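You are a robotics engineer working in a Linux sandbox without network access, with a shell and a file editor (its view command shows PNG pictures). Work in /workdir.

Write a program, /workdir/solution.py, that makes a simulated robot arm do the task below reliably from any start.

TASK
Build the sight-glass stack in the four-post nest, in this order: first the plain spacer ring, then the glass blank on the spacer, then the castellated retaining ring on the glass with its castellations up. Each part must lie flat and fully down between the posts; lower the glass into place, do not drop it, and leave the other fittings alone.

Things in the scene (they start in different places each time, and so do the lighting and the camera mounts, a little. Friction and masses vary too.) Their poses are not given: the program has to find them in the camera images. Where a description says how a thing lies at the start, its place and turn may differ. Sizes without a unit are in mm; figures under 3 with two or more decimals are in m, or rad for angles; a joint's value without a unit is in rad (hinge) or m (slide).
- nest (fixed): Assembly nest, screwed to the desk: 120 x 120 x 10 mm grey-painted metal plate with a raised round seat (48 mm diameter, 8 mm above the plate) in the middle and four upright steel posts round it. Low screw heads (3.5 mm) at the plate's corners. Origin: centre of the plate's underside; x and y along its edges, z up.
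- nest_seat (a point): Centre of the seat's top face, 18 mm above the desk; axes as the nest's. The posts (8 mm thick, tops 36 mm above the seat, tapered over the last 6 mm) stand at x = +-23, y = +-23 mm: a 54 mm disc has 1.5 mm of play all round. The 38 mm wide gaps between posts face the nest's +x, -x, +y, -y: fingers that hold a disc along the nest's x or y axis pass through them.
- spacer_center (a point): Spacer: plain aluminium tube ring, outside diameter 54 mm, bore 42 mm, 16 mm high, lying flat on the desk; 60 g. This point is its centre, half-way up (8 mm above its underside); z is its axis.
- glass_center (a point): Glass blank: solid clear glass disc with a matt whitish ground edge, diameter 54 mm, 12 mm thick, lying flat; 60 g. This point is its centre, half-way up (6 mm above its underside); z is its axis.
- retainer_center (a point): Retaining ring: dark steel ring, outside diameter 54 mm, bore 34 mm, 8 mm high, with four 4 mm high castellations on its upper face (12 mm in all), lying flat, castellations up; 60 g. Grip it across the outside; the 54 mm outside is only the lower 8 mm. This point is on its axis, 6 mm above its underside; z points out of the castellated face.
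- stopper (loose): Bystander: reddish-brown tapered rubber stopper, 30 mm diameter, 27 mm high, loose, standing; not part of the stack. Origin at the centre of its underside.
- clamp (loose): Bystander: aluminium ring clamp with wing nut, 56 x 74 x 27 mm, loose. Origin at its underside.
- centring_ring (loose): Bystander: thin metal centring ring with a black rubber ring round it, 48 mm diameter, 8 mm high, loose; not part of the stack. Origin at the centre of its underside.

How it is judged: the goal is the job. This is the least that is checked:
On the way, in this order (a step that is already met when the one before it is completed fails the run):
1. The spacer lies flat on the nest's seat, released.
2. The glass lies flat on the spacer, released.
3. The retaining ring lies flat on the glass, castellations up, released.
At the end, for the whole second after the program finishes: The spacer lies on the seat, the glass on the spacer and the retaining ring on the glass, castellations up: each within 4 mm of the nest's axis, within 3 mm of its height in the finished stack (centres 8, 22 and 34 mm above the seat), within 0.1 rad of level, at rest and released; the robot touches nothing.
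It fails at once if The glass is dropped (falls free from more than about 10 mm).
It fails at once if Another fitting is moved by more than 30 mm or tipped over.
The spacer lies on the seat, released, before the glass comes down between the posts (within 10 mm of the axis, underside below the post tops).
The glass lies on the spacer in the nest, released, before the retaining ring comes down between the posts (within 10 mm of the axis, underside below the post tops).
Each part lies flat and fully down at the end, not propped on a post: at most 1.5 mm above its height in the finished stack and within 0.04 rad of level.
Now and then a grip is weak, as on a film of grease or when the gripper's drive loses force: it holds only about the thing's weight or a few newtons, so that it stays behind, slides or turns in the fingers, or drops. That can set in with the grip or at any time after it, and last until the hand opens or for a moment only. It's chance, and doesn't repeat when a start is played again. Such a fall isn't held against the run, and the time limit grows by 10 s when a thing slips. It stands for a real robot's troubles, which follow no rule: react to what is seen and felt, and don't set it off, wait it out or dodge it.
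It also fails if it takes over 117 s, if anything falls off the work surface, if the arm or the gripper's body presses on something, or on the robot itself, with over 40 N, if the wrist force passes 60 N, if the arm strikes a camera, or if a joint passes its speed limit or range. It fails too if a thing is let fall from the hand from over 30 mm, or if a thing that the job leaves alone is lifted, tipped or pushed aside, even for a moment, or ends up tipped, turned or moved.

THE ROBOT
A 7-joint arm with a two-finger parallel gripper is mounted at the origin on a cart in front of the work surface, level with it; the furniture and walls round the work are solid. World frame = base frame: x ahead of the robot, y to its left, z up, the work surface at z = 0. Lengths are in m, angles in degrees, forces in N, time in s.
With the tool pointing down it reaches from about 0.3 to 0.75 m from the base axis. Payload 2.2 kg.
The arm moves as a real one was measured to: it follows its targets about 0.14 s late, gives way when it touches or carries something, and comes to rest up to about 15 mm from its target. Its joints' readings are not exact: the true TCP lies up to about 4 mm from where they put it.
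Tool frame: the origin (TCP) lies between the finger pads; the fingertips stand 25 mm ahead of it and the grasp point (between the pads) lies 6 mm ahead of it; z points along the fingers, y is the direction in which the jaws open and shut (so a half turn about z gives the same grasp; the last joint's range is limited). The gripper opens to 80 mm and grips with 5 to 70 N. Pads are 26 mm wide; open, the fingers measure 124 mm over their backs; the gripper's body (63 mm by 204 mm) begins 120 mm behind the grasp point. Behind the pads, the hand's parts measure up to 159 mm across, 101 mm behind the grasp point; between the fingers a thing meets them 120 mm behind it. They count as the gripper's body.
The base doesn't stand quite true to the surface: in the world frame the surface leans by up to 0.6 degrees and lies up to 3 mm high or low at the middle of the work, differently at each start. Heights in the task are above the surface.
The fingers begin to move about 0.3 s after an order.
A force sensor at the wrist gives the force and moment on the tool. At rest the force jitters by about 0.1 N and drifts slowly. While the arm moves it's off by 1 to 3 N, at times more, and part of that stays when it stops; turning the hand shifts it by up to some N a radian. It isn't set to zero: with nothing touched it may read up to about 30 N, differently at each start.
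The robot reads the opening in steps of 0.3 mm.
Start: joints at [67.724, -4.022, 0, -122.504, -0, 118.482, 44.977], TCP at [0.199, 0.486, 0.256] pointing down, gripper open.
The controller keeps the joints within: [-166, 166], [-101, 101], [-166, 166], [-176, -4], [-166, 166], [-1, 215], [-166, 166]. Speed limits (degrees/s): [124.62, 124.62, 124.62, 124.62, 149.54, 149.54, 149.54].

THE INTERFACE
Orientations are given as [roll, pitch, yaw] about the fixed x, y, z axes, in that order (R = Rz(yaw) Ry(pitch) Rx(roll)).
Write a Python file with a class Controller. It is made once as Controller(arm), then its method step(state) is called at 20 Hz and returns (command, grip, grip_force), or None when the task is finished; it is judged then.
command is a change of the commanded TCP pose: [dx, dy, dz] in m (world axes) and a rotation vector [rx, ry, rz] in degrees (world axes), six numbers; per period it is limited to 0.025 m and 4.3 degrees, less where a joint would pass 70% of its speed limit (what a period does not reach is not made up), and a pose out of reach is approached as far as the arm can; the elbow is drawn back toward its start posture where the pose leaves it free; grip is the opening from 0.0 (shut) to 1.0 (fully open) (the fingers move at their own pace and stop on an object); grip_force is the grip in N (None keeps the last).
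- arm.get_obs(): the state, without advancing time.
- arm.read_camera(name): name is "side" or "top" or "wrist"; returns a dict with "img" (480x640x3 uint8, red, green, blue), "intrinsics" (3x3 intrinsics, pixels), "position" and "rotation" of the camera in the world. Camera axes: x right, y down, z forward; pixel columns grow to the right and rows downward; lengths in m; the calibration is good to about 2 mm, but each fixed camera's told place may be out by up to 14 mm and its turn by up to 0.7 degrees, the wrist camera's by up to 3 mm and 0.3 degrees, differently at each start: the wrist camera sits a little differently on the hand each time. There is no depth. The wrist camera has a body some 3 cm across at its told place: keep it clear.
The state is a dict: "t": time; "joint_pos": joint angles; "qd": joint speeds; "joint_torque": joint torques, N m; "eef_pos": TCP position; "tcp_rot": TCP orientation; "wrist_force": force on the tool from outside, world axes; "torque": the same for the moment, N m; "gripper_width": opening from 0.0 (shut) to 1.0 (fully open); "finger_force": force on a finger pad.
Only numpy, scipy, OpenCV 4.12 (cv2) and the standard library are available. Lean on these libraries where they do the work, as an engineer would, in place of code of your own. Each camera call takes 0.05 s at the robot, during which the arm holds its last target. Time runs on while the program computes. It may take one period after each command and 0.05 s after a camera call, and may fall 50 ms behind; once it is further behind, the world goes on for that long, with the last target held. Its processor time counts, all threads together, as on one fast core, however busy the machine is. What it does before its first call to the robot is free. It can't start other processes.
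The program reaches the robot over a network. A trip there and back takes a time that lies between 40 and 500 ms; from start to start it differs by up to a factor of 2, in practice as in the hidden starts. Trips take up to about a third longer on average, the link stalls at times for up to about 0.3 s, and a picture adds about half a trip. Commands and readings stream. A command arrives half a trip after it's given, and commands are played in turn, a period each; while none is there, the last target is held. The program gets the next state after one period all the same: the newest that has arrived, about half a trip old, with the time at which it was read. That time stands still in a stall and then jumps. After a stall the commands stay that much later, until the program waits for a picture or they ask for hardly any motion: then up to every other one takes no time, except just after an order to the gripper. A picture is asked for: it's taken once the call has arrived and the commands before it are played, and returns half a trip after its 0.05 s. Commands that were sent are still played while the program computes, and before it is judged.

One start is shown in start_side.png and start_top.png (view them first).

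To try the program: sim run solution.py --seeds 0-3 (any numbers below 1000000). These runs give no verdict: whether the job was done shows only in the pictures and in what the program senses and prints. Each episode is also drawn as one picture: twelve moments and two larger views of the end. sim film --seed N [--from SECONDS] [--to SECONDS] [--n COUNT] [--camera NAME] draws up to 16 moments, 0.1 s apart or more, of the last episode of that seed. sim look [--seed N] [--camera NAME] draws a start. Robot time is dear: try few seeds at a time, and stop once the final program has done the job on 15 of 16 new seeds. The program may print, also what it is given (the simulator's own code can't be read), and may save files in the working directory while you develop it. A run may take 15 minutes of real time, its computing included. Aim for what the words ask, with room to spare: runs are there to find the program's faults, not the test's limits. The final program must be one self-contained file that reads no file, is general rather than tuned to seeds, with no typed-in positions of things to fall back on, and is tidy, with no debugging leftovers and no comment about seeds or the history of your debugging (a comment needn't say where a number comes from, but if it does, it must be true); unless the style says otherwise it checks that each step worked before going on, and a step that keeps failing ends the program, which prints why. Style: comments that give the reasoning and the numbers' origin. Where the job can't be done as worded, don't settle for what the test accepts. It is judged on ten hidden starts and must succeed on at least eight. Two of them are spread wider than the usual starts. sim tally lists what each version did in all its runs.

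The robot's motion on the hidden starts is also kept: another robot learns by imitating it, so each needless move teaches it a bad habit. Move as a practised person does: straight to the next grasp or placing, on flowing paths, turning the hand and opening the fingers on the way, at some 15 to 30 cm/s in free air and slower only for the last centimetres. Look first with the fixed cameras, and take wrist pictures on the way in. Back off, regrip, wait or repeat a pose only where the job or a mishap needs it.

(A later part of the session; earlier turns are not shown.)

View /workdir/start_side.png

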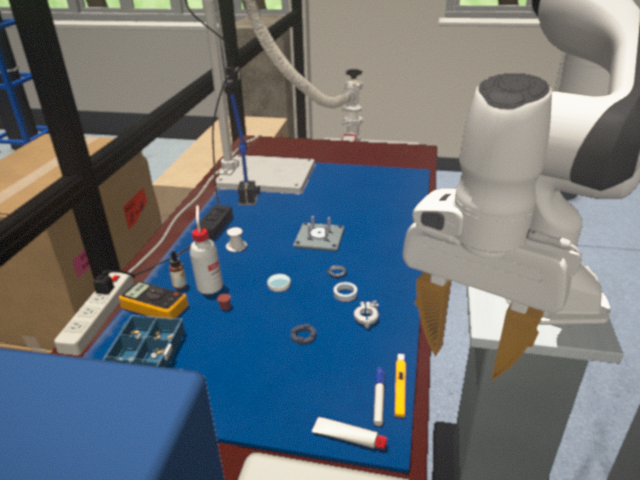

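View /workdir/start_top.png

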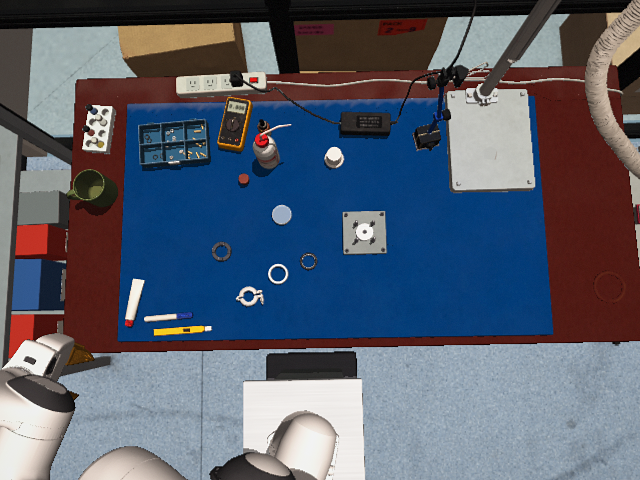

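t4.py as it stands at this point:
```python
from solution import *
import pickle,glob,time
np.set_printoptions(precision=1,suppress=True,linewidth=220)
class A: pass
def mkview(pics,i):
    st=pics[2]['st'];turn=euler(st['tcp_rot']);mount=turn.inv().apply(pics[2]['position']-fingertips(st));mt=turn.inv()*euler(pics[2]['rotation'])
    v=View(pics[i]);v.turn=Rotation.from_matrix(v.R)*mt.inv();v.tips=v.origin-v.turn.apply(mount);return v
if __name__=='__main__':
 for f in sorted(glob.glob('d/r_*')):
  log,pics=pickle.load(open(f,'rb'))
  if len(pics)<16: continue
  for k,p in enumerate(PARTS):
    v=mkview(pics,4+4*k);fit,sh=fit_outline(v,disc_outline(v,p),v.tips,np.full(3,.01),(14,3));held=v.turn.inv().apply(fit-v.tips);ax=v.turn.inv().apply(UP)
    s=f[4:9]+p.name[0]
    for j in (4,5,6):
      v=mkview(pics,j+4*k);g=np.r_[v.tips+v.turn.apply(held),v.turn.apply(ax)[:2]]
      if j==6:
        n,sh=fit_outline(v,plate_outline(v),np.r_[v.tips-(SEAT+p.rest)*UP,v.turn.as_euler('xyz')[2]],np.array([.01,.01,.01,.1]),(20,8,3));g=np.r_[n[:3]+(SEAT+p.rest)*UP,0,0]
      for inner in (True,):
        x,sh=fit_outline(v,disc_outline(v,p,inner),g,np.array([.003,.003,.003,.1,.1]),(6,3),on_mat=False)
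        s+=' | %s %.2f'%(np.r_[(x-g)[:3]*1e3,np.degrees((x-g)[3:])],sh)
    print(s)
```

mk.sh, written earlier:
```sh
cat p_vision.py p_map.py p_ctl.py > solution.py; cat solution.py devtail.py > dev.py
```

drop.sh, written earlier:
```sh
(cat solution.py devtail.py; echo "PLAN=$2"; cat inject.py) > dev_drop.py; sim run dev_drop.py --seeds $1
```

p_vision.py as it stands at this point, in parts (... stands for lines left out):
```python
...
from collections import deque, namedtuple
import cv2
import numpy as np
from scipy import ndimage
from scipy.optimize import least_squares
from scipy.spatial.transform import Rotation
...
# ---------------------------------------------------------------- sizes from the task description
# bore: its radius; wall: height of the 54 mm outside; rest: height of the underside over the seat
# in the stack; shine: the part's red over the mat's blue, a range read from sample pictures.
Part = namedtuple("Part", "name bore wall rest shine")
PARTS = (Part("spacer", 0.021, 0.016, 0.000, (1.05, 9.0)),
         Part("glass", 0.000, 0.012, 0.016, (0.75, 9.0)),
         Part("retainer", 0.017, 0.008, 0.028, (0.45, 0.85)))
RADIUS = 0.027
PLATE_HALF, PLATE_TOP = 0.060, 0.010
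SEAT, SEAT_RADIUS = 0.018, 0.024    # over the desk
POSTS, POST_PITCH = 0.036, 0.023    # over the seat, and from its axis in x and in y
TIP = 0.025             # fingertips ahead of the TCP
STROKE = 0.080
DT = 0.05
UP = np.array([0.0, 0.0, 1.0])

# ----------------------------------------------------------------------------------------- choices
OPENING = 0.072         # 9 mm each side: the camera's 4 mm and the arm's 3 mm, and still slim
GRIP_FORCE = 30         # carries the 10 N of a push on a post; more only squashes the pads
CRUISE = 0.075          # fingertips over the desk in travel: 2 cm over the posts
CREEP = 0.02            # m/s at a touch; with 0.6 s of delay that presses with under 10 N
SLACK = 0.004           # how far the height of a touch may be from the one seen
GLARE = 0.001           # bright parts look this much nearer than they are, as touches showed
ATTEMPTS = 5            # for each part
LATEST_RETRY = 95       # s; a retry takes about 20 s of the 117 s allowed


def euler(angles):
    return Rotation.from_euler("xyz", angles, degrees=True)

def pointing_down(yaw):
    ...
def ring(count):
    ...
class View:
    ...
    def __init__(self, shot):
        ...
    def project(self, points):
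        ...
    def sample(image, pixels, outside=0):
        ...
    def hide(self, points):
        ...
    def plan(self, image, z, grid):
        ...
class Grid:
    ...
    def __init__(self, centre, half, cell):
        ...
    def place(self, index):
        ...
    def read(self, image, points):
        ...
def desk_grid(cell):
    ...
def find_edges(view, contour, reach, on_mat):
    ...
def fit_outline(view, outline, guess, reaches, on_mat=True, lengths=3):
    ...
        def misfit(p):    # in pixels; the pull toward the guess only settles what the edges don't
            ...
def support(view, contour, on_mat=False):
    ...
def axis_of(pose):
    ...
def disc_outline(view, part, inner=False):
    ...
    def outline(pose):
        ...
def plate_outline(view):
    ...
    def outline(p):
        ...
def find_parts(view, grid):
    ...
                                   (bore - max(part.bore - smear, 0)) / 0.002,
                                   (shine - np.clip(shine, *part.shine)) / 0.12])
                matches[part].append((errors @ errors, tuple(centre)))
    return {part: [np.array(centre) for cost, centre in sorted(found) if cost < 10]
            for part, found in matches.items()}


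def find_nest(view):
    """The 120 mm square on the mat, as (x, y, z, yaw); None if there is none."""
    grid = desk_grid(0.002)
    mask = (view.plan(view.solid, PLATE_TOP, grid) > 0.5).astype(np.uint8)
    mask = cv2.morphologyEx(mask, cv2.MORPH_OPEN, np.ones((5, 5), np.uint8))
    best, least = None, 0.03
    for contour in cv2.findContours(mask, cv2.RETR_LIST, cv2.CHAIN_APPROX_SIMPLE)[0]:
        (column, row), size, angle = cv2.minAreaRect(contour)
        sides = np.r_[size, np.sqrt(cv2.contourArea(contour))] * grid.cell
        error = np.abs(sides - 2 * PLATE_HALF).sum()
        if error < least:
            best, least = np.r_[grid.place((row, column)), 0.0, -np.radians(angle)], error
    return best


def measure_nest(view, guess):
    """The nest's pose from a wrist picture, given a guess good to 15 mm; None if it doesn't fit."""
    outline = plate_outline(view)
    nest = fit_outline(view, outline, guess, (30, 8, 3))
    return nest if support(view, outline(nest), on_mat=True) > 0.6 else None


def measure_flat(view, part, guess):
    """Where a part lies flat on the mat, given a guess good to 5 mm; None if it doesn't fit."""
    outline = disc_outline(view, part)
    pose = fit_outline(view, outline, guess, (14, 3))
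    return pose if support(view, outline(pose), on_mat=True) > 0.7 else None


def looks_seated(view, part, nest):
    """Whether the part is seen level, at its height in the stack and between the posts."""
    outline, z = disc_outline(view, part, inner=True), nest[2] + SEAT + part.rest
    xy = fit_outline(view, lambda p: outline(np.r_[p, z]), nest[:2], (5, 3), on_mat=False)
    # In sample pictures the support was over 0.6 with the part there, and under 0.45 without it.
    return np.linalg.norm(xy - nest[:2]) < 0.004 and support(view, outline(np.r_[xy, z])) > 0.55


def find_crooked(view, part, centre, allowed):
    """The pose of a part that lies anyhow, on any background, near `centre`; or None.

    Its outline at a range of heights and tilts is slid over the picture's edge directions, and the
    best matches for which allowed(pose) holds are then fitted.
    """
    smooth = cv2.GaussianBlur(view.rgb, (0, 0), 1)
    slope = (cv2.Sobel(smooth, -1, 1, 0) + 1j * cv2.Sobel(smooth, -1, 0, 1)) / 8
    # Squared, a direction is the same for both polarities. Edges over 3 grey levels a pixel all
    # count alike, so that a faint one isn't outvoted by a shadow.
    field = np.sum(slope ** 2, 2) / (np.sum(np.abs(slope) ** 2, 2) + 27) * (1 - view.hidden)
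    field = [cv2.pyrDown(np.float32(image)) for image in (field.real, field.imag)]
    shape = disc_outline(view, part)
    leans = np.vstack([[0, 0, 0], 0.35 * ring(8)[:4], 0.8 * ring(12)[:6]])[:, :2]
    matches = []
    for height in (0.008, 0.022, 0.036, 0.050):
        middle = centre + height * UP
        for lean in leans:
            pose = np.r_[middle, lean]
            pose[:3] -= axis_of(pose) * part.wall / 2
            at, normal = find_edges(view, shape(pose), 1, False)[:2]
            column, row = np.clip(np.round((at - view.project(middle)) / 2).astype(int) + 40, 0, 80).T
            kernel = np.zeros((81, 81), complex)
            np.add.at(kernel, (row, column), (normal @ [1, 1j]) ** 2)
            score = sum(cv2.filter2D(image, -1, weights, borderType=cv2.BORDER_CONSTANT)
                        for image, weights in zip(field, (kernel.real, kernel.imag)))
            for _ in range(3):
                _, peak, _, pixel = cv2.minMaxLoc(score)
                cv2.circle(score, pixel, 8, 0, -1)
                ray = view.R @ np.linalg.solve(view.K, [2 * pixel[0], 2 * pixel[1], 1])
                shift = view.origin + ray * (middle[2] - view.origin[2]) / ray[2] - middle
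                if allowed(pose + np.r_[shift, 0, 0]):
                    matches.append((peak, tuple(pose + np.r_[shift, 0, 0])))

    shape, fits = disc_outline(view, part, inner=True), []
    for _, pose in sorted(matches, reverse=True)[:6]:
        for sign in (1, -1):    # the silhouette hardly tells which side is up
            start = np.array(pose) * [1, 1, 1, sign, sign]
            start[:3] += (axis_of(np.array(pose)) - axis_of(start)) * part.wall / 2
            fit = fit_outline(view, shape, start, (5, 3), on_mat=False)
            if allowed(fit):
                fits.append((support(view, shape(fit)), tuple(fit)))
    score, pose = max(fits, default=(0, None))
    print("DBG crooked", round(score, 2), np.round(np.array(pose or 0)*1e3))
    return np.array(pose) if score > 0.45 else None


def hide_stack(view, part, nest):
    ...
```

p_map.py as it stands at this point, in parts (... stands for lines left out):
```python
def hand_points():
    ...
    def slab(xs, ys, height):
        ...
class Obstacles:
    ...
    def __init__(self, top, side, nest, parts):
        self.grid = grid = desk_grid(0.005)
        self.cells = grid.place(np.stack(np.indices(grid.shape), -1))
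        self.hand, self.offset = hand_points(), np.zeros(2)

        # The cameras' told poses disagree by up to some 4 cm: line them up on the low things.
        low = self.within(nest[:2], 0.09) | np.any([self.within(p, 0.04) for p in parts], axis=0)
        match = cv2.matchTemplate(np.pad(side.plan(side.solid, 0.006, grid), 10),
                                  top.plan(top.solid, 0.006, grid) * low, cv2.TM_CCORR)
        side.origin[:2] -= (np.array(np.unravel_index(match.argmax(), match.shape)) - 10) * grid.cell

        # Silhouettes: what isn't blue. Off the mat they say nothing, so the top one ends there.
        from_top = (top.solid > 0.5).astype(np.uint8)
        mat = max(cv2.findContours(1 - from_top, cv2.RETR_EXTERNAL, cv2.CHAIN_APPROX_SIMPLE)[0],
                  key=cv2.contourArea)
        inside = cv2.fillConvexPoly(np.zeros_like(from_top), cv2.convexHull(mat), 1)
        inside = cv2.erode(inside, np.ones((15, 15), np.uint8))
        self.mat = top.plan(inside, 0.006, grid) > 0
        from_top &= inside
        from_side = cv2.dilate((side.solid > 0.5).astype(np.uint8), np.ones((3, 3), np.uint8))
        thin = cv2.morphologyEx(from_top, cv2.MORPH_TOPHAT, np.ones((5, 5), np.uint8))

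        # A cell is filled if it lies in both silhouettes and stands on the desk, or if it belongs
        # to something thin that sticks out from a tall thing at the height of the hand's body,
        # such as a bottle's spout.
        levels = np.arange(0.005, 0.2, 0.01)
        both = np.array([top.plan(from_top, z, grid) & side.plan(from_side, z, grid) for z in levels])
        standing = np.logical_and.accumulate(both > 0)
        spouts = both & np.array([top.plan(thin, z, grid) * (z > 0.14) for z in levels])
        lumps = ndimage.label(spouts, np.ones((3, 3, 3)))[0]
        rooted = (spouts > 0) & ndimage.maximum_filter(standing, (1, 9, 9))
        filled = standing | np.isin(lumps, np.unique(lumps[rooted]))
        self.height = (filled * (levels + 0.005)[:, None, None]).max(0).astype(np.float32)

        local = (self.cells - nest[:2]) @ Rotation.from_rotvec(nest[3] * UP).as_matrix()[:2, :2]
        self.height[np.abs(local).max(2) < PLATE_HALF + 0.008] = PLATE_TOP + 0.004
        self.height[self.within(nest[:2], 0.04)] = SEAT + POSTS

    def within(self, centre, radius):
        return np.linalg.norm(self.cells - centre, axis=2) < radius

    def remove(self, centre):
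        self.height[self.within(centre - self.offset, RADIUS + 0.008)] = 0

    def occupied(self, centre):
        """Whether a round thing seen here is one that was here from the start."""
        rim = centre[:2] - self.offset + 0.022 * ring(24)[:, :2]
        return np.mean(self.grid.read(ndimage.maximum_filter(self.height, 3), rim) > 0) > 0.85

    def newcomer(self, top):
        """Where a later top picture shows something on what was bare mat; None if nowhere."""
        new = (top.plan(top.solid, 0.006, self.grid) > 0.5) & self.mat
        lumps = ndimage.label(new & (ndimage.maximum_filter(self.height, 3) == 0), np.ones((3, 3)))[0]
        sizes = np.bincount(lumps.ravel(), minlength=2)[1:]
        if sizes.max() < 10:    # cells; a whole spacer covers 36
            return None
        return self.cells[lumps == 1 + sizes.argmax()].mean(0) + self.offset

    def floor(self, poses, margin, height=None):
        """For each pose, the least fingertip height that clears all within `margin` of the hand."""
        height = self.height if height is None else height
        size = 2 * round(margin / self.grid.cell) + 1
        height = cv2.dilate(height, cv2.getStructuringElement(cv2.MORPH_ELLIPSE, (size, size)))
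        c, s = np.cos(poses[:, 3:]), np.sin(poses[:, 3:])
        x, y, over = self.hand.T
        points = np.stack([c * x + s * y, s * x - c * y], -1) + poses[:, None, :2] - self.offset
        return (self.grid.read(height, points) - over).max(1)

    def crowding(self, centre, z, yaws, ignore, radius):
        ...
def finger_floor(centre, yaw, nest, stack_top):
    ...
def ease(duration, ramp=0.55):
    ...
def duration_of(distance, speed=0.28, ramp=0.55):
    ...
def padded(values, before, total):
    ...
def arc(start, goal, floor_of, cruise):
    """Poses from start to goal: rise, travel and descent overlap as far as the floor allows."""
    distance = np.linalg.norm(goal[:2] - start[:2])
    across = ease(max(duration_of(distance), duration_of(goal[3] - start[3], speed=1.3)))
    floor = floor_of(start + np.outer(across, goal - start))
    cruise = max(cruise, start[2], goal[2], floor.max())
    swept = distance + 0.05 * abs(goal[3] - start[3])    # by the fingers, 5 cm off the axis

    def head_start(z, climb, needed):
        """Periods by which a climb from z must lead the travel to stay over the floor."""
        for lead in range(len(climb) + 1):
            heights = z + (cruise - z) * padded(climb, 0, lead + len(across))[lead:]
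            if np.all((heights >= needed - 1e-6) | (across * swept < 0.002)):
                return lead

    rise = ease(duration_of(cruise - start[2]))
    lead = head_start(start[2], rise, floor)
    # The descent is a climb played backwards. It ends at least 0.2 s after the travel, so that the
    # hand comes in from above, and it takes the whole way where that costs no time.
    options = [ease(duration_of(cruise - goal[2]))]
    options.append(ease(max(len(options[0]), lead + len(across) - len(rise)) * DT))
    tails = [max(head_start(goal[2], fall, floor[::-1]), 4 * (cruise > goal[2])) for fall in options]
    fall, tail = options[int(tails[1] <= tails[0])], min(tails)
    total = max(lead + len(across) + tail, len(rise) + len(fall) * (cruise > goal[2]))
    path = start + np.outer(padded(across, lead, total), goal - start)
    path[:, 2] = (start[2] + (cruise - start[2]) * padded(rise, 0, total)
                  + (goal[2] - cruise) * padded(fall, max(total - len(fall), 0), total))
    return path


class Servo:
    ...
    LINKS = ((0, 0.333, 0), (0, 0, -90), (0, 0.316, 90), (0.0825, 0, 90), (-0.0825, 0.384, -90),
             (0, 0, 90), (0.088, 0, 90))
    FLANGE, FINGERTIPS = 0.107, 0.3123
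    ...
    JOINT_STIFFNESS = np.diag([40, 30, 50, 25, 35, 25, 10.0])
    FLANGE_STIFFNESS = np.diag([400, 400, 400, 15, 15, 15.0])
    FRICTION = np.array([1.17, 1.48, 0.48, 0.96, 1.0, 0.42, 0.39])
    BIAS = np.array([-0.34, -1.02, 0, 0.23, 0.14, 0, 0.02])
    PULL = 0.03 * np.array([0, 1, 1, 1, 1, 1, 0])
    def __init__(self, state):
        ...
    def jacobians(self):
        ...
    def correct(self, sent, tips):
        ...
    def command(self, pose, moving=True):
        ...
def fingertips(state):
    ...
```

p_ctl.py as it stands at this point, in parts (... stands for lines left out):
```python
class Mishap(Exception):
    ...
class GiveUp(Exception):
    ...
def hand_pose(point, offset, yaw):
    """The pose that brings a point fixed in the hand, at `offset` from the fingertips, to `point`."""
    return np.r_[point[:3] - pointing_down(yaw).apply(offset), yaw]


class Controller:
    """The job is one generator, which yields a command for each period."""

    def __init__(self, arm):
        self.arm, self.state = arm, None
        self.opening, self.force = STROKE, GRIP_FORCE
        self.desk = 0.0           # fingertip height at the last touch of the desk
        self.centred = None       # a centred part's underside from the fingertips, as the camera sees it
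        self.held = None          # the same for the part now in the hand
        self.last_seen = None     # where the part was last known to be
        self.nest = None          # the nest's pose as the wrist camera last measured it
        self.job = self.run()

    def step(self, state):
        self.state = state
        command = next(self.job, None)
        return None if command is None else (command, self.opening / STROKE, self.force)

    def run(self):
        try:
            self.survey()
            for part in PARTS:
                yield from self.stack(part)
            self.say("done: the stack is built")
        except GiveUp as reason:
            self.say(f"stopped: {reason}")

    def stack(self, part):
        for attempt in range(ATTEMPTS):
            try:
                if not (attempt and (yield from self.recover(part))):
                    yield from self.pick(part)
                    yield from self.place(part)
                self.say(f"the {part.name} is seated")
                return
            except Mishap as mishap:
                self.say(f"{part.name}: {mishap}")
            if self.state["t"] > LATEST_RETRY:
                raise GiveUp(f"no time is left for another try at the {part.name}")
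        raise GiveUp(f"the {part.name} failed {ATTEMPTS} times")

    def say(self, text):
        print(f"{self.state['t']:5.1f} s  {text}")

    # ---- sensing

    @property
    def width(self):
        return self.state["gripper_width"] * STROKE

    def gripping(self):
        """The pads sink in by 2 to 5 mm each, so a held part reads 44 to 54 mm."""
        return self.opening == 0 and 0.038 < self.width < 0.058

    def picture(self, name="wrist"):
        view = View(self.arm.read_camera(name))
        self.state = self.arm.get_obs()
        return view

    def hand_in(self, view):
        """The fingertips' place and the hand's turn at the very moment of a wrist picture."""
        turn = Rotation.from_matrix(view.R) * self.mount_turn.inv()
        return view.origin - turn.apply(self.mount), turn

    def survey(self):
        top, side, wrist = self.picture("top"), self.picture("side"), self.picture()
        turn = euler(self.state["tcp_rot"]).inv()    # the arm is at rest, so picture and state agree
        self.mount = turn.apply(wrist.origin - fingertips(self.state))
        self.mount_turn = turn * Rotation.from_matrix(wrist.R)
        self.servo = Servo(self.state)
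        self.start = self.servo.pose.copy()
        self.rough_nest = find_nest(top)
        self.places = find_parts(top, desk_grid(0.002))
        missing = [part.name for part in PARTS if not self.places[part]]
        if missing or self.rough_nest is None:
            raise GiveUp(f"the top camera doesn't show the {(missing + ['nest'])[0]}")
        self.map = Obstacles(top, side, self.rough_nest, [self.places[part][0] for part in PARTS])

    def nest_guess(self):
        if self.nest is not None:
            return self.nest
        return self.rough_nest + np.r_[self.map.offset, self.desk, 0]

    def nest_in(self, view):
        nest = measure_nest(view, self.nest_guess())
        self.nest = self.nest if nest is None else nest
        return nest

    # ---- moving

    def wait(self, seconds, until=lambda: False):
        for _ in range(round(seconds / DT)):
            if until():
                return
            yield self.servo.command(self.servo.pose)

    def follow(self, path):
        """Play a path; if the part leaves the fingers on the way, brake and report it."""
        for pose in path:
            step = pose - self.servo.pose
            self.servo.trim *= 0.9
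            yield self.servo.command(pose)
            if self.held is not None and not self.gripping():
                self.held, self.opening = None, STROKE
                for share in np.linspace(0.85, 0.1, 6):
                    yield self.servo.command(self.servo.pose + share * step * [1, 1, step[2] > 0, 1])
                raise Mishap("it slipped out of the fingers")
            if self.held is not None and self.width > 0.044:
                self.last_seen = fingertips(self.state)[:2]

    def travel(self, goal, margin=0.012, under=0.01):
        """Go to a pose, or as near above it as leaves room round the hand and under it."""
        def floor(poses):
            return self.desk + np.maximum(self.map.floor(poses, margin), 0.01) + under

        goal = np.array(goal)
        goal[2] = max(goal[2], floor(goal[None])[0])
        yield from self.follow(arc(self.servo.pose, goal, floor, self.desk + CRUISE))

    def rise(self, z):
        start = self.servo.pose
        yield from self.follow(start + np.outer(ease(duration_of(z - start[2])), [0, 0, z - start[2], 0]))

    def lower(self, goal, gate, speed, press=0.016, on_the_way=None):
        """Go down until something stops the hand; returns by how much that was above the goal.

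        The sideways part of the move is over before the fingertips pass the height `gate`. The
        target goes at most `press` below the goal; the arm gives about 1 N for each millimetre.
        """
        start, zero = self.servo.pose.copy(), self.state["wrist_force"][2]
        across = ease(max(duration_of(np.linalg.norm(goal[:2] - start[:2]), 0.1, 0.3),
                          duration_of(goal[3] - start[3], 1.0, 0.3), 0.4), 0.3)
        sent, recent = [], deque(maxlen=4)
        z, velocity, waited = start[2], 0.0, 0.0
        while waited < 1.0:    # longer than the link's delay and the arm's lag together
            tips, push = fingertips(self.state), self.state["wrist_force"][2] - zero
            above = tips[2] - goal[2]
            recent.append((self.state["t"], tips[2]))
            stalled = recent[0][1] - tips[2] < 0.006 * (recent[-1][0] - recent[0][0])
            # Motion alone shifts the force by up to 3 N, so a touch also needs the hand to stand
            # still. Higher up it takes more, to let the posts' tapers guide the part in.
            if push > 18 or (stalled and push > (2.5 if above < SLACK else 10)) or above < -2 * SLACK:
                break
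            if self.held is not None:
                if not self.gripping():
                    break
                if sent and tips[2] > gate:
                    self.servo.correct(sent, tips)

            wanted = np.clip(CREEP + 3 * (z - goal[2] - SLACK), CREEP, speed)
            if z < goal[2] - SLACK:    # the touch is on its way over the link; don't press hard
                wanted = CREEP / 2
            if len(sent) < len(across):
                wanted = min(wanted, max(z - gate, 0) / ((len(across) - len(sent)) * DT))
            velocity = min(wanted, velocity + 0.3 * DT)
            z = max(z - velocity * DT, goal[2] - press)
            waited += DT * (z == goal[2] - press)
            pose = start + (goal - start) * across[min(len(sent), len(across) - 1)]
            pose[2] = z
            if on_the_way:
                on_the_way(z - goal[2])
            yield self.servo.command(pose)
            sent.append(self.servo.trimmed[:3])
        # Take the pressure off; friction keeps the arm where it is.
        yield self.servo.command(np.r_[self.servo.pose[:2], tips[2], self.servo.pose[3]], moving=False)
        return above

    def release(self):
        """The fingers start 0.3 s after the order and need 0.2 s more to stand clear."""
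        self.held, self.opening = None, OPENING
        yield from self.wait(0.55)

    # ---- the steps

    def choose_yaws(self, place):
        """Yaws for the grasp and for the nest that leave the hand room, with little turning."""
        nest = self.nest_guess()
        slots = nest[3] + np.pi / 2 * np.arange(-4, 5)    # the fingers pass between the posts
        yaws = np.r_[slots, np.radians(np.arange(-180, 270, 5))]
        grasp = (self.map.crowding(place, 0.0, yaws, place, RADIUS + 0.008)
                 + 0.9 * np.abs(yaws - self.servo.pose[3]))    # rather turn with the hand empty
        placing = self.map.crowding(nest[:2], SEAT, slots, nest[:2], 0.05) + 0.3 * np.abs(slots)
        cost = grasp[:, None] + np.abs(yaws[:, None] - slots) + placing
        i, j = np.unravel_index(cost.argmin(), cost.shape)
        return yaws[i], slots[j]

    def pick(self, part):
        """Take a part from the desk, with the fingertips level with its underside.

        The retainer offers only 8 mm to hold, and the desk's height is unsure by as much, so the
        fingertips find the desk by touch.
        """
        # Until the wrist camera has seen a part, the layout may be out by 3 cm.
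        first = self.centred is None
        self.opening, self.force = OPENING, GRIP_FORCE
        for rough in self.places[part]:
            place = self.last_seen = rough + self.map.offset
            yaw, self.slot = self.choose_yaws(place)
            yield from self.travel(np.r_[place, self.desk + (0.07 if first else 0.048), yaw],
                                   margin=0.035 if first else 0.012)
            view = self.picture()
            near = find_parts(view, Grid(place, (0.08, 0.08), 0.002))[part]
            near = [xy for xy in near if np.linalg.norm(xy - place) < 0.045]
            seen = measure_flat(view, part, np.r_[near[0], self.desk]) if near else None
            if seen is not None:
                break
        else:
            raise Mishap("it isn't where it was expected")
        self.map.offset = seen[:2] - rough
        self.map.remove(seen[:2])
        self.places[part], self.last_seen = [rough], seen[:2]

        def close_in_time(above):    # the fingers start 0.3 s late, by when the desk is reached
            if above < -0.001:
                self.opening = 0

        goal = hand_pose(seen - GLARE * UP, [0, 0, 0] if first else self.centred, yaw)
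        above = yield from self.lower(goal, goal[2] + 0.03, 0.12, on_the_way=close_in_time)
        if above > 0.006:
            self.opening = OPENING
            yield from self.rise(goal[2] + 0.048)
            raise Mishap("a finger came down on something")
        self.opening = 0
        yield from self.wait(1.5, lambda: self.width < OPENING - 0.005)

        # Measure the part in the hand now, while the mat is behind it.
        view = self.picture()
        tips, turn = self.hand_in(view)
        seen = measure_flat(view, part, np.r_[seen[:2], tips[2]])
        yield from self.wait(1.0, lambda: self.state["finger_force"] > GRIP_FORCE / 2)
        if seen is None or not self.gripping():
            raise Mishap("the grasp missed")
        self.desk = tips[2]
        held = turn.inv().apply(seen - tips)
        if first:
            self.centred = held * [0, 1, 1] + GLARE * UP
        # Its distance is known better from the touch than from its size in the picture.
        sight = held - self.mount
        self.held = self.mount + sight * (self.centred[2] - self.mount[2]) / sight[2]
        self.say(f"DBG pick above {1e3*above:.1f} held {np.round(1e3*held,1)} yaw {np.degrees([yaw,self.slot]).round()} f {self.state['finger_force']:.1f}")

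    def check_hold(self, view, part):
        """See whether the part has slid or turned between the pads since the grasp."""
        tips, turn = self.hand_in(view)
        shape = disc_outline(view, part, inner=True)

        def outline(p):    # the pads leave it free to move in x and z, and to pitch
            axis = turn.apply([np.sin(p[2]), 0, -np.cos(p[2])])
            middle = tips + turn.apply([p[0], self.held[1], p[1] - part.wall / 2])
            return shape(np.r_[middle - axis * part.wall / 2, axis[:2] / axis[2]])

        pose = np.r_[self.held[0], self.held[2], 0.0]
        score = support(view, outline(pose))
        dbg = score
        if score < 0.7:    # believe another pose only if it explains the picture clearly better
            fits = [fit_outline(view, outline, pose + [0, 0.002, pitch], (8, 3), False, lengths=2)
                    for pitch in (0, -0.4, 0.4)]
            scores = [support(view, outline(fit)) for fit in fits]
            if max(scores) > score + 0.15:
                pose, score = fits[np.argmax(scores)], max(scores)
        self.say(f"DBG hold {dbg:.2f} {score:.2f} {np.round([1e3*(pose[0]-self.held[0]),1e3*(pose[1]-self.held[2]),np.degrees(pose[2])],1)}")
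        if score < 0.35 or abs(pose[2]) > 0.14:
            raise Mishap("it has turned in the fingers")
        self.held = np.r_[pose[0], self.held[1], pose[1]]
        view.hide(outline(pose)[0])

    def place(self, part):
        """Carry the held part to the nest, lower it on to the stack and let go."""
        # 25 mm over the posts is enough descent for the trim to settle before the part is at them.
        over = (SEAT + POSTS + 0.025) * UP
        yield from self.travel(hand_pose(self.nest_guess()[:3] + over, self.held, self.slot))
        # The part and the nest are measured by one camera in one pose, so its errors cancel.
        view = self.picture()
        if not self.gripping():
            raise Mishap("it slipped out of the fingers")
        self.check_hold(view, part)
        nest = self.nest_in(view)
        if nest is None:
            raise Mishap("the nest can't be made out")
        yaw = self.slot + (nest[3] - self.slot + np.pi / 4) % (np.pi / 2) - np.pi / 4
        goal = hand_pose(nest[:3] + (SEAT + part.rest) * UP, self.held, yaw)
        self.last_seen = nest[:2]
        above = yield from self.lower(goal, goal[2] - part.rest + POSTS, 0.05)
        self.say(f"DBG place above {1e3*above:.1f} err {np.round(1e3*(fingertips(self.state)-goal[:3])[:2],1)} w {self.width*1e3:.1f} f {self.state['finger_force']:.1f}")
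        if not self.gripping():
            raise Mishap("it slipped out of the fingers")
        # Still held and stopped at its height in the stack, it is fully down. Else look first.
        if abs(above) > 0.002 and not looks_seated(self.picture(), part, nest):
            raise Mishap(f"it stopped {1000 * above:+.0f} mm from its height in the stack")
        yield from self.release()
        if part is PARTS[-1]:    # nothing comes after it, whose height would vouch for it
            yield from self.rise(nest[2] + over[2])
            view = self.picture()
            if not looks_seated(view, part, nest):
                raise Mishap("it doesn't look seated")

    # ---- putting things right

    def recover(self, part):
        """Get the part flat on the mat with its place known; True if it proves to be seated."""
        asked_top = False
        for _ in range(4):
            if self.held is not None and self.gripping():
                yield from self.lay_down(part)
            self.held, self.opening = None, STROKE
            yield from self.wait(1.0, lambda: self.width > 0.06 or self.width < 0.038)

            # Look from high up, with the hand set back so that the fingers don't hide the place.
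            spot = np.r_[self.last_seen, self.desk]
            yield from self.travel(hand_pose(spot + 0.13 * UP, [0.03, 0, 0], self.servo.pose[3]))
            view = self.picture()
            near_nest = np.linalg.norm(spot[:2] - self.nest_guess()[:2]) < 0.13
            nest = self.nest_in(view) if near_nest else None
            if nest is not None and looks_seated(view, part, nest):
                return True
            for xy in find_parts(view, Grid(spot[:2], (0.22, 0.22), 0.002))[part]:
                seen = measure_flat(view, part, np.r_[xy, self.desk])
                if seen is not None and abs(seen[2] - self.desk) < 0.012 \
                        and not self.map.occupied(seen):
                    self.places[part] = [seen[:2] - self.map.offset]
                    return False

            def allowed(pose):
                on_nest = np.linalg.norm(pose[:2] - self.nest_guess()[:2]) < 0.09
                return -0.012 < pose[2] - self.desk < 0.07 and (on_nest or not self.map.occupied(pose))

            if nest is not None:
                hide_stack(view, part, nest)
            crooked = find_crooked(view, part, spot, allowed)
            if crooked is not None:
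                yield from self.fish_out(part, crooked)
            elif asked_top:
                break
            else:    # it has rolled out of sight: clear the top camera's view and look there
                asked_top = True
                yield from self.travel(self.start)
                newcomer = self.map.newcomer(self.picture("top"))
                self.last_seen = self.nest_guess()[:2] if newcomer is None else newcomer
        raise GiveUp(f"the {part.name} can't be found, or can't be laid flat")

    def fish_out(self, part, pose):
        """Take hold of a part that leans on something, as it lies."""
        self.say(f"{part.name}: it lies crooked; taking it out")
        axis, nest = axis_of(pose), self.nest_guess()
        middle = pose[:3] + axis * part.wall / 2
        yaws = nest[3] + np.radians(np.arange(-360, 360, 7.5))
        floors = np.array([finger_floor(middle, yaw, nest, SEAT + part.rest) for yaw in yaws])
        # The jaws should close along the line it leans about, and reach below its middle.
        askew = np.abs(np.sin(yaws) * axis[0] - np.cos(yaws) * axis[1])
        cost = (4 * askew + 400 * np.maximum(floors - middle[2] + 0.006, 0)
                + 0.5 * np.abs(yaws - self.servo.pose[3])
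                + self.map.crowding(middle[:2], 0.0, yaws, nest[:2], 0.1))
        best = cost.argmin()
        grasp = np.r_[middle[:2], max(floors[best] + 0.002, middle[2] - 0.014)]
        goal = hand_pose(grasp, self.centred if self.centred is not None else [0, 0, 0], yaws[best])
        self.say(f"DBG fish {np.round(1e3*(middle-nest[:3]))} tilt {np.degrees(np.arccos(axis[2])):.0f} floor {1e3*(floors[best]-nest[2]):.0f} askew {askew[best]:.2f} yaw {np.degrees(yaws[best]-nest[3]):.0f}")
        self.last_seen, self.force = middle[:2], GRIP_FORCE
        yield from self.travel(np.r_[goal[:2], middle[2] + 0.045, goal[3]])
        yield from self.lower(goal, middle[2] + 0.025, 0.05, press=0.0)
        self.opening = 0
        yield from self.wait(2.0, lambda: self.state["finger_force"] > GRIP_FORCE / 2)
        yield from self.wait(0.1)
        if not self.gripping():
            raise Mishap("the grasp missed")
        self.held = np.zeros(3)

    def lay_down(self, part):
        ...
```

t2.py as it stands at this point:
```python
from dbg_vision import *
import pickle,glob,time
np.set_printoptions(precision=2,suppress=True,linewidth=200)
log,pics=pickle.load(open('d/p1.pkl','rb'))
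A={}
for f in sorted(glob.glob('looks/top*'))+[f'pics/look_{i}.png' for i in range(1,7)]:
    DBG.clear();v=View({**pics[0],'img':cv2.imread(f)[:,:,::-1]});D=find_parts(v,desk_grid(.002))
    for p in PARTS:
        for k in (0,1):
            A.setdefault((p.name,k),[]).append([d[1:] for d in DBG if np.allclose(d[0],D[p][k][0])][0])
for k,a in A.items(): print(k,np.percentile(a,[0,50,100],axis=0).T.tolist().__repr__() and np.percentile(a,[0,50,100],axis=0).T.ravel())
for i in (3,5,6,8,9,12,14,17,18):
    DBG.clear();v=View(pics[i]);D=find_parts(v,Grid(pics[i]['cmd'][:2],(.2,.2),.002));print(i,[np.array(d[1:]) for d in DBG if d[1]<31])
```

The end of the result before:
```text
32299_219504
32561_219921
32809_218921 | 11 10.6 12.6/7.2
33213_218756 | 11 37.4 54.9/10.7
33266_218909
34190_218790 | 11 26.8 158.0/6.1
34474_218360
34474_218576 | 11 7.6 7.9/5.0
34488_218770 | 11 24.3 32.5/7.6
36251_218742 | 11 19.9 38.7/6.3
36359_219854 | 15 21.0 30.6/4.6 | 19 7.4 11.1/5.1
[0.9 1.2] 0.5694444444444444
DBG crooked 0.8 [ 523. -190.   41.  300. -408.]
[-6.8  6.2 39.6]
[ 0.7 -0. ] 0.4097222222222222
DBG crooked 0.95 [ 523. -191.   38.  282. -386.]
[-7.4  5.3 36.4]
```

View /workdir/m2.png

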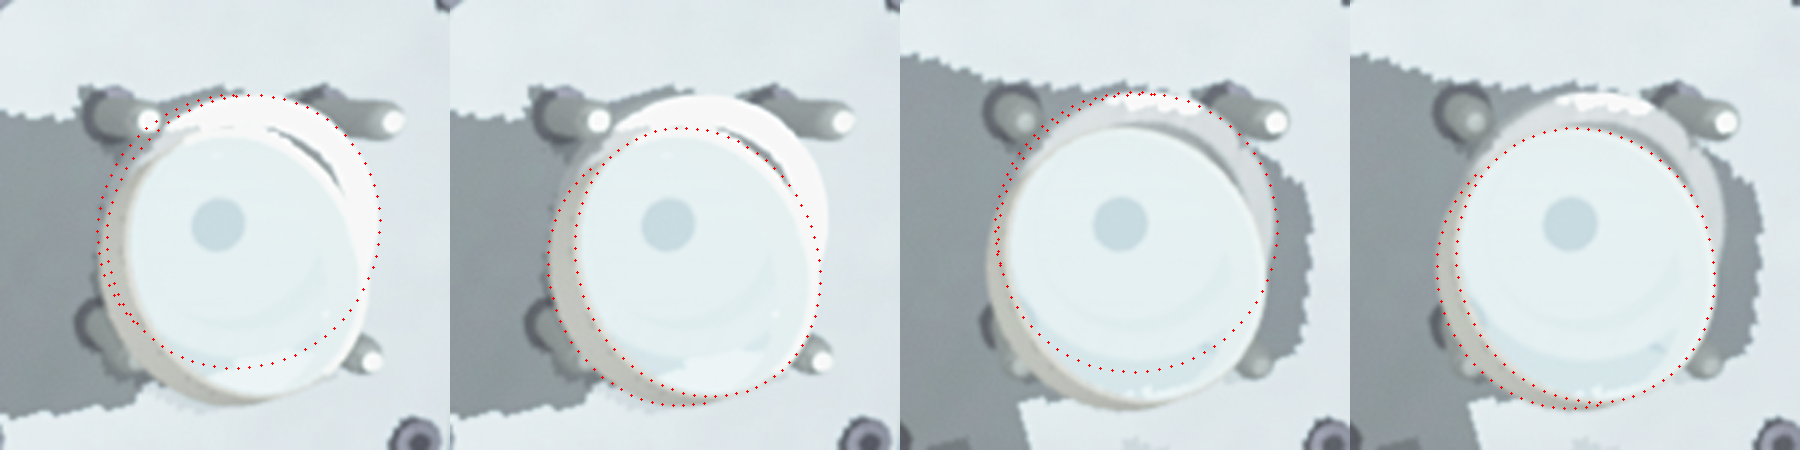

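```bash
cd /workdir; python3 - <<'E'
def sub(s,a,b):
    assert a in s,a
    return s.replace(a,b)
def cut(s,a,b,new):
    i=s.index(a);j=s.index(b,i) if b else len(s)
    return s[:i]+new+s[j:]
s=open('p_vision.py').read()
s=cut(s,"def find_nest","def measure_nest",'''def find_nest(view):
    """The 120 mm square on the mat, as (x, y, z, yaw); None if there is none."""
    grid = desk_grid(0.004)
    plan = view.plan(view.solid, PLATE_TOP, grid)
    x, y = (np.indices((51, 51)) - 25) * grid.cell
    matches = []
    for yaw in np.radians(np.arange(-45, 45, 5)):
        c, s = np.cos(yaw), np.sin(yaw)
        out = np.maximum(np.abs(c * x + s * y), np.abs(c * y - s * x)) - PLATE_HALF
        plate, around = out < 0, (out > 0) & (out < 0.012)
        response = cv2.filter2D(plan, -1, plate / plate.sum() - around / around.sum())
        _, peak, _, (column, row) = cv2.minMaxLoc(response)
        matches.append((peak, *grid.place((row, column)), yaw))
    peak, *guess = max(matches)
    if peak < 0.6:    # the corner of a larger slab gives 0.5
        return None
    outline = plate_outline(view)
    nest = fit_outline(view, lambda p: outline(np.insert(p, 2, 0)), guess, (3, 2), lengths=2)
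    return np.insert(nest, 2, 0)


''')
s=cut(s,"def looks_seated","def find_crooked",'''def shows_castellations(view, pose):
    """Whether the retainer's upper face has radial edges that repeat every quarter turn."""
    circles = np.arange(0.0195, 0.025, 0.001)[:, None, None] * ring(240)
    shade = np.log(view.sample(view.rgb[..., 0], view.project(pose + 0.010 * UP + circles)) + 10)
    steps = np.abs(ndimage.gaussian_filter1d(shade, 1, axis=1, order=1, mode="wrap"))
    steps = np.median(ndimage.maximum_filter1d(steps, 7, axis=1, mode="wrap"), axis=0)
    # In three quarters out of four. A plain face gave 0.011; so may castellations in deep shade.
    return np.sort(steps.reshape(4, -1), axis=0)[1].max() > 0.02


def off_axis(pose, part, nest):
    return np.linalg.norm((pose[:3] + axis_of(pose) * part.wall / 2 - nest[:3])[:2])


def looks_seated(view, part, nest):
    """Whether the part is seen level, at its height in the stack and between the posts."""
    outline, z = disc_outline(view, part, inner=True), nest[2] + SEAT + part.rest
    pose = np.r_[fit_outline(view, lambda p: outline(np.r_[p, z]), nest[:2], (5, 3), False), z]
    score = support(view, outline(pose)) * (off_axis(pose, part, nest) < PROPPED)
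    # In sample pictures a seated part scored 0.6 to 0.9, but the part under a propped one lent it
    # nearly 0.6. In between, it is seated only if no other pose explains the picture better.
    if 0.5 < score < 0.7:
        return score > find_crooked(view, part, nest[:3], lambda other:
                                    PROPPED < off_axis(other, part, nest) < 0.12)[0]
    return score >= 0.7


''')
s=cut(s,'    score, pose = max(fits',None,'''    score, pose = max(fits, default=(0.0, ()))
    return score, np.array(pose)
''')
s=sub(s,'''"""The pose of a part that lies anyhow, on any background, near `centre`; or None.
''','''"""Support and pose of the best match for a part that lies anyhow, on any background.
''')
s=sub(s,"ATTEMPTS = 5","PROPPED = 0.004         # a part must be about this far off the axis to catch on a post's tip\nREACH = 0.78            # from the base axis\nATTEMPTS = 5")
open('p_vision.py','w').write(s)

s=open('p_map.py').read()
s=sub(s,"        self.mat = top.plan(inside, 0.006, grid) > 0\n        from_top &= inside\n","        from_top &= inside\n        self.bare = top.plan(inside & ~cv2.dilate(from_top, np.ones((5, 5), np.uint8)), 0.006, grid) > 0\n")
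s=cut(s,"    def remove(","    def floor(",'''    def remove(self, centre):
        """A part is being taken from here."""
        spot = self.within(centre - self.offset, RADIUS + 0.008)
        self.height[spot], self.bare[spot] = 0, True

    def occupied(self, pose):
        """Whether a round thing seen here is one that was here from the start."""
        rim = pose[:2] - self.offset + 0.022 * ring(24)[:, :2]
        return np.mean(self.grid.read(self.bare, rim)) < 0.1

    def newcomer(self, top):
        """Where a later top picture shows something on what was bare mat; None if nowhere."""
        new = self.bare & (top.plan(top.solid, 0.006, self.grid) > 0.5)
        lumps = ndimage.label(new, np.ones((3, 3)))[0]
        sizes = np.bincount(lumps.ravel(), minlength=2)[1:]
        if sizes.max() < 12:    # cells; a whole spacer covers 36
            return None
        return self.cells[lumps == 1 + sizes.argmax()].mean(0) + self.offset

''')
s=sub(s,"    across = ease(max(duration_of(distance), duration_of(goal[3] - start[3], speed=1.3)))\n",'''    # The last joint also undoes the turn of the base; 1.2 rad/s is about half its speed limit.
    turn = goal[3] - start[3]
    wrist = turn - np.arctan2(goal[1], goal[0]) + np.arctan2(start[1], start[0])
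    across = ease(max(duration_of(distance), duration_of(max(abs(turn), abs(wrist)), speed=1.2)))
''')
s=sub(s,"0.05 * abs(goal[3] - start[3]) ","0.05 * abs(turn) ")
open('p_map.py','w').write(s)

s=open('p_ctl.py').read()
s=sub(s,"def lower(self, goal, gate, speed, press=0.016, on_the_way=None):","def lower(self, goal, gate, speed, slack=0.004, press=0.016, on_the_way=None):")
s=sub(s,'''passes the height''' if 0 else '''pass the height `gate`. The
        target goes at most `press` below the goal; the arm gives about 1 N for each millimetre.''','''pass the height `gate`. The
        touch is expected within `slack` of the goal. The target goes at most `press` below the
        goal; the arm pushes with about 1 N for each millimetre.''')
s=sub(s,"(2.5 if above < SLACK else 10)) or above < -2 * SLACK:","(2.5 if above < slack else 10)) or above < -2 * slack:")
s=sub(s,"goal[2] - SLACK), CREEP","goal[2] - 0.004), CREEP");s=sub(s,"if z < goal[2] - SLACK:","if z < goal[2] - 0.004:")
s=cut(s,"        self.opening = 0\n        yield from self.wait(1.5","    def check_hold",'''        yield from self.close()

        # Measure the part in the hand now, while the mat is behind it.
        view = self.picture()
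        tips, turn = self.hand_in(view)
        gripped = measure_flat(view, part, np.r_[seen[:2], tips[2]])
        if gripped is None or not self.gripping():
            raise Mishap("the grasp missed")
        if self.state["finger_force"] < GRIP_FORCE / 2:
            self.say(f"{part.name}: the grip feels weak; gripping again")
            yield from self.release()
            yield from self.wait(1.0, lambda: self.width > 0.06)
            yield from self.close()
            yield from self.wait(0.2, lambda: self.state["finger_force"] > GRIP_FORCE / 2)
        self.desk = tips[2]
        held = turn.inv().apply(gripped - tips)
        if first:
            self.centred = held * [0, 1, 1] + GLARE * UP
        # A fall can turn the retainer over. Its wall then stands 4 mm higher, on the castellations.
        if part is RETAINER and fallen and plain and held[2] < self.centred[2] - 0.0028:
            yield from self.release()
            yield from self.rise(self.desk + 0.048)
            raise GiveUp("the retainer has landed upside down, and this program can't turn it over")
        # Its distance is known better from the touch than from its size in the picture.
        sight = held - self.mount
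        self.held = self.mount + sight * (self.centred[2] - self.mount[2]) / sight[2]
        self.say(f"{part.name}: gripped, {1000 * self.held[0]:+.1f} mm from the pads' middle")

''')
s=sub(s,"        self.places[part], self.last_seen = [rough], seen[:2]\n","        self.places[part], self.last_seen = [rough], seen[:2]\n        plain = part is RETAINER and not shows_castellations(view, seen)\n")
s=sub(s,"def pick(self, part):","def pick(self, part, fallen):");s=sub(s,"self.pick(part)","self.pick(part, fallen=attempt > 0)")
s=sub(s,"    def release(self):",'''    def close(self):
        """Returns as the fingers reach the part; they are shut before any order can follow."""
        self.opening = 0
        yield from self.wait(1.5, lambda: self.width < 0.058)

    def release(self):''')
s=cut(s,"        dbg = score\n","        if score < 0.7","");s=cut(s,'        self.say(f"DBG hold',"        if score < 0.35","")
s=sub(s,"        self.held = np.r_[pose[0], self.held[1], pose[1]]\n",'''        moved = np.r_[pose[0], self.held[1], pose[1]] - self.held
        if moved.any():
            self.say(f"{part.name}: it has slid {1000 * np.linalg.norm(moved):.1f} mm in the fingers")
        self.held = self.held + moved
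''')
s=cut(s,"        above = yield from self.lower(goal, goal[2] - part.rest","    # ---- putting",'''        above = yield from self.lower(goal, goal[2] - part.rest + POSTS, 0.05, slack=0.002)
        if not self.gripping():
            raise Mishap("it slipped out of the fingers")
        self.say(f"{part.name}: stopped {1000 * above:+.1f} mm from its height in the stack")
        # Still held and stopped at its height, it is fully down. A little off, it may only have
        # slid between the pads: look before letting go.
        if above > 0.005 or (abs(above) > 0.002 and not looks_seated(self.picture(), part, nest)):
            raise Mishap("it isn't fully down")
        yield from self.release()
        if part is PARTS[-1]:    # stand clear, and look at the finished stack
            yield from self.rise(nest[2] + over[2])
            if not looks_seated(self.picture(), part, nest):
                raise Mishap("it doesn't look seated")

''')
s=cut(s,"    def recover(","    def fish_out",'''    def recover(self, part):
        """Get the part flat on the mat with its place known; True if it proves to be seated."""
        if self.held is None or not self.gripping():
            self.held, self.opening = None, STROKE
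            found = yield from self.search(part)
            if found is None:    # it has rolled out of sight: clear the top camera's view and ask it
                yield from self.travel(self.start)
                newcomer = self.map.newcomer(self.picture("top"))
                self.last_seen = self.nest_guess()[:2] if newcomer is None else newcomer
                if np.linalg.norm(self.last_seen) > REACH:
                    raise GiveUp(f"the {part.name} has rolled out of reach")
                found = yield from self.search(part)
            if found is None:
                raise GiveUp(f"the {part.name} can't be found")
            lying, pose = found
            if lying == "flat":
                self.places[part] = [pose[:2] - self.map.offset]
            if lying != "crooked":
                return lying == "seated"
            yield from self.fish_out(part, pose)
        yield from self.lay_down(part)
        return False

    def search(self, part):
        """Look down on where the part was last seen; returns how it lies and its pose, or None."""
        spot, guess = np.r_[self.last_seen, self.desk], self.nest_guess()
        near_nest = np.linalg.norm(spot[:2] - guess[:2]) < 0.1
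        if near_nest:
            spot[:2] = (spot[:2] + guess[:2]) / 2
        # From high up, and with the hand set back so that the fingers don't hide the place.
        yield from self.travel(hand_pose(spot + 0.13 * UP, [0.03, 0, 0], self.servo.pose[3]))
        yield from self.wait(1.5, lambda: self.width > 0.07)
        view = self.picture()

        def allowed(pose):
            distance = off_axis(pose, part, guess)
            return (-0.012 < pose[2] - self.desk < 0.07 and np.linalg.norm(pose[:2]) < REACH
                    and distance > PROPPED and (distance < 0.09 or not self.map.occupied(pose)))

        for xy in find_parts(view, Grid(spot[:2], (0.22, 0.22), 0.002))[part]:
            pose = measure_flat(view, part, np.r_[xy, self.desk])
            if pose is not None and pose[2] - self.desk < 0.012 and allowed(pose):
                return "flat", pose
        nest = self.nest_in(view) if near_nest else None
        if nest is not None:
            guess = nest
            if looks_seated(view, part, nest):
                return "seated", None
        score, pose = find_crooked(view, part, spot, allowed)
        return ("crooked", pose) if score > 0.6 else None    # mere clutter has scored up to 0.55

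''')
s=cut(s,'        self.say(f"DBG fish',"        self.last_seen, self.force = middle","")
s=sub(s,'''        self.opening = 0
        yield from self.wait(2.0, lambda: self.state["finger_force"] > GRIP_FORCE / 2)
        yield from self.wait(0.1)
''','''        yield from self.close()
        yield from self.wait(0.25)
''')
open('p_ctl.py','w').write(s)
s=open('p_vision.py').read()
s=sub(s,"SLACK = 0.004           # how far the height of a touch may be from the one seen\n","");s=sub(s,"RADIUS = 0.027\n","RETAINER = PARTS[2]\nRADIUS = 0.027\n")
open('p_vision.py','w').write(s)
E
sh mk.sh; cat > t8.py <<'E'
from t4 import *
log,pics=pickle.load(open('d/p1.pkl','rb'))
o=[]
for f in sorted(glob.glob('looks/top*')):
    v=View({**pics[0],'img':cv2.imread(f)[:,:,::-1]});t=time.time();n=find_nest(v);o.append(np.r_[n[:2]*1e3,np.degrees(n[3])].round(0).tolist())
print(o,time.time()-t)
for f,i,k in (('219854',14,1),('219854',18,1),('219854',6,0),('219854',22,2),('219921',13,1),('219921',14,1),('219504',12,1),('219504',12,0)):
  log,pics=pickle.load(open(glob.glob('d/r_*'+f+'*')[0],'rb'));v=mkview(pics,i);n=measure_nest(v,fit_outline(v,plate_outline(v),find_nest(View(pics[0])),(50,)))
  p=PARTS[k];s,x=find_crooked(v,p,n[:3],lambda o:PROPPED<off_axis(o,p,n)<.12);print(f,i,p.name,looks_seated(v,p,n),round(s,2),(x[:3]-n[:3])*1e3,x[3:])
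for f in sorted(glob.glob('d/r_*')):
  log,pics=pickle.load(open(f,'rb'))
  if len(pics)!=16: continue
  s=''
  for k,p in enumerate(PARTS):
    v=mkview(pics,6+4*k);n=measure_nest(v,np.r_[v.tips-(SEAT+p.rest)*UP,v.turn.as_euler('xyz')[2]]);s+=' %s'%looks_seated(v,p,n)+(' (next %s)'%looks_seated(v,PARTS[k+1],n) if k<2 else '')
  print(s)
E
python3 t8.py
```

```bash
cd /workdir; sh drop.sh 16,19 "[(0,.06),(1,.10),(2,.3)]"
```

```text
[[630.0, -146.0, -24.0], [400.0, -365.0, -34.0], [462.0, -216.0, -25.0], [518.0, -194.0, -16.0], [465.0, -345.0, 25.0], [498.0, -320.0, -32.0], [568.0, -228.0, -11.0], [488.0, -339.0, -9.0], [432.0, -324.0, -29.0], [393.0, -172.0, -30.0], [520.0, -188.0, 1.0], [541.0, -262.0, -31.0], [578.0, -244.0, 9.0], [533.0, -130.0, -29.0], [431.0, -174.0, -1.0], [520.0, -212.0, -9.0], [569.0, -325.0, 14.0], [458.0, -338.0, -14.0], [453.0, -124.0, -32.0], [516.0, -323.0, -17.0], [590.0, -316.0, 5.0], [461.0, -187.0, -5.0], [376.0, -119.0, -13.0], [527.0, -185.0, -17.0], [428.0, -175.0, 11.0], [509.0, -231.0, 30.0], [382.0, -287.0, -7.0], [408.0, -140.0, 12.0], [457.0, -291.0, 8.0], [621.0, -212.0, -14.0], [433.0, -218.0, -33.0], [499.0, -261.0, 22.0], [478.0, -167.0, 11.0], [517.0, -406.0, 24.0], [397.0, -177.0, 32.0], [553.0, -160.0, 21.0]] 0.2000288963317871
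219854 14 glass False 0.8 [-6.8  6.2 39.6] [ 0.3 -0.4]
219854 18 glass False 0.97 [26.  91.9  0.3] [-0.  -0.1]
219854 6 spacer False 0.93 [-14.4  35.1  14.5] [-0.   0.2]
219854 22 retainer True 0.42 [ 5.6 -5.6 18.3] [-0.5 -0.1]
219921 13 glass False 0.8 [  7.  -14.7  42.9] [0.1 0.3]
219921 14 glass False 0.63 [ 6.7 -5.7 55.9] [-0.7  0.6]
219504 12 glass False 0.92 [-3.4 88.7  8.5] [0.  0.3]
219504 12 spacer True 0.53 [-1.7 86.9  3.8] [-0.3  0.5]
 True (next False) True (next False) True
 True (next False) True (next False) True
 True (next False) True (next False) True
 True (next False) False (next False) True
 True (next False) False (next False) True
 True (next False) False (next False) True
 True (next False) True (next False) True
```

```text
seed 16: ran (85.88 s, 1.38 s of it while the program computed)
  peaks (forces smoothed over 0.04 s; joint_speed as a share of its limit): {'wrist_N': 9.06, 'joint_speed': 0.44}
  printed:
      6.9 s  spacer: gripped, +0.2 mm from the pads' middle
    inject (0, 0.06) 8.45
      9.5 s  spacer: it has turned in the fingers
      9.8 s  spacer: it slipped out of the fingers
     11.3 s  spacer: it lies crooked; taking it out
     27.6 s  spacer: gripped, -0.0 mm from the pads' middle
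     32.2 s  spacer: stopped -0.1 mm from its height in the stack
     32.7 s  the spacer is seated
     39.0 s  glass: the grip feels weak; gripping again
     40.6 s  glass: gripped, -0.7 mm from the pads' middle
    inject (1, 0.1) 42.7417
     44.0 s  glass: it slipped out of the fingers
     45.8 s  glass: it lies crooked; taking it out
     62.0 s  glass: gripped, -1.3 mm from the pads' middle
     67.0 s  glass: stopped -0.3 mm from its height in the stack
     67.6 s  the glass is seated
     72.4 s  retainer: gripped, -2.3 mm from the pads' middle
    inject (2, 0.3) 71.95
     73.8 s  retainer: it slipped out of the fingers
     79.3 s  retainer: gripped, -2.0 mm from the pads' middle
     82.8 s  retainer: stopped -0.1 mm from its height in the stack
     84.4 s  the retainer is seated
     84.4 s  done: the stack is built
    saved /workdir/d/r_32561_220574.pkl
seed 19: ran (73.06 s, 1.86 s of it while the program computed)
  peaks (forces smoothed over 0.04 s; joint_speed as a share of its limit): {'wrist_N': 9.64, 'joint_speed': 0.4}
  printed:
      6.9 s  spacer: gripped, -0.7 mm from the pads' middle
    inject (0, 0.06) 8.3667
      9.4 s  spacer: it has turned in the fingers
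      9.8 s  spacer: it slipped out of the fingers
     11.4 s  the spacer is seated
     17.4 s  glass: gripped, -1.4 mm from the pads' middle
    inject (1, 0.1) 19.3667
     20.8 s  glass: it slipped out of the fingers
     22.7 s  glass: it lies crooked; taking it out
     35.3 s  glass: it isn't where it was expected
     36.8 s  glass: it lies crooked; taking it out
     47.6 s  glass: it isn't where it was expected
     49.0 s  glass: it lies crooked; taking it out
     59.6 s  glass: it isn't where it was expected
     61.0 s  glass: it lies crooked; taking it out
     71.6 s  glass: it isn't where it was expected
     71.6 s  stopped: the glass failed 5 times
    saved /workdir/d/r_33291_220508.pkl
seed 16 drawn, picture: /workdir/pics/film_15_16.png
seed 19 drawn, picture: /workdir/pics/film_15_19.png
2 run
```

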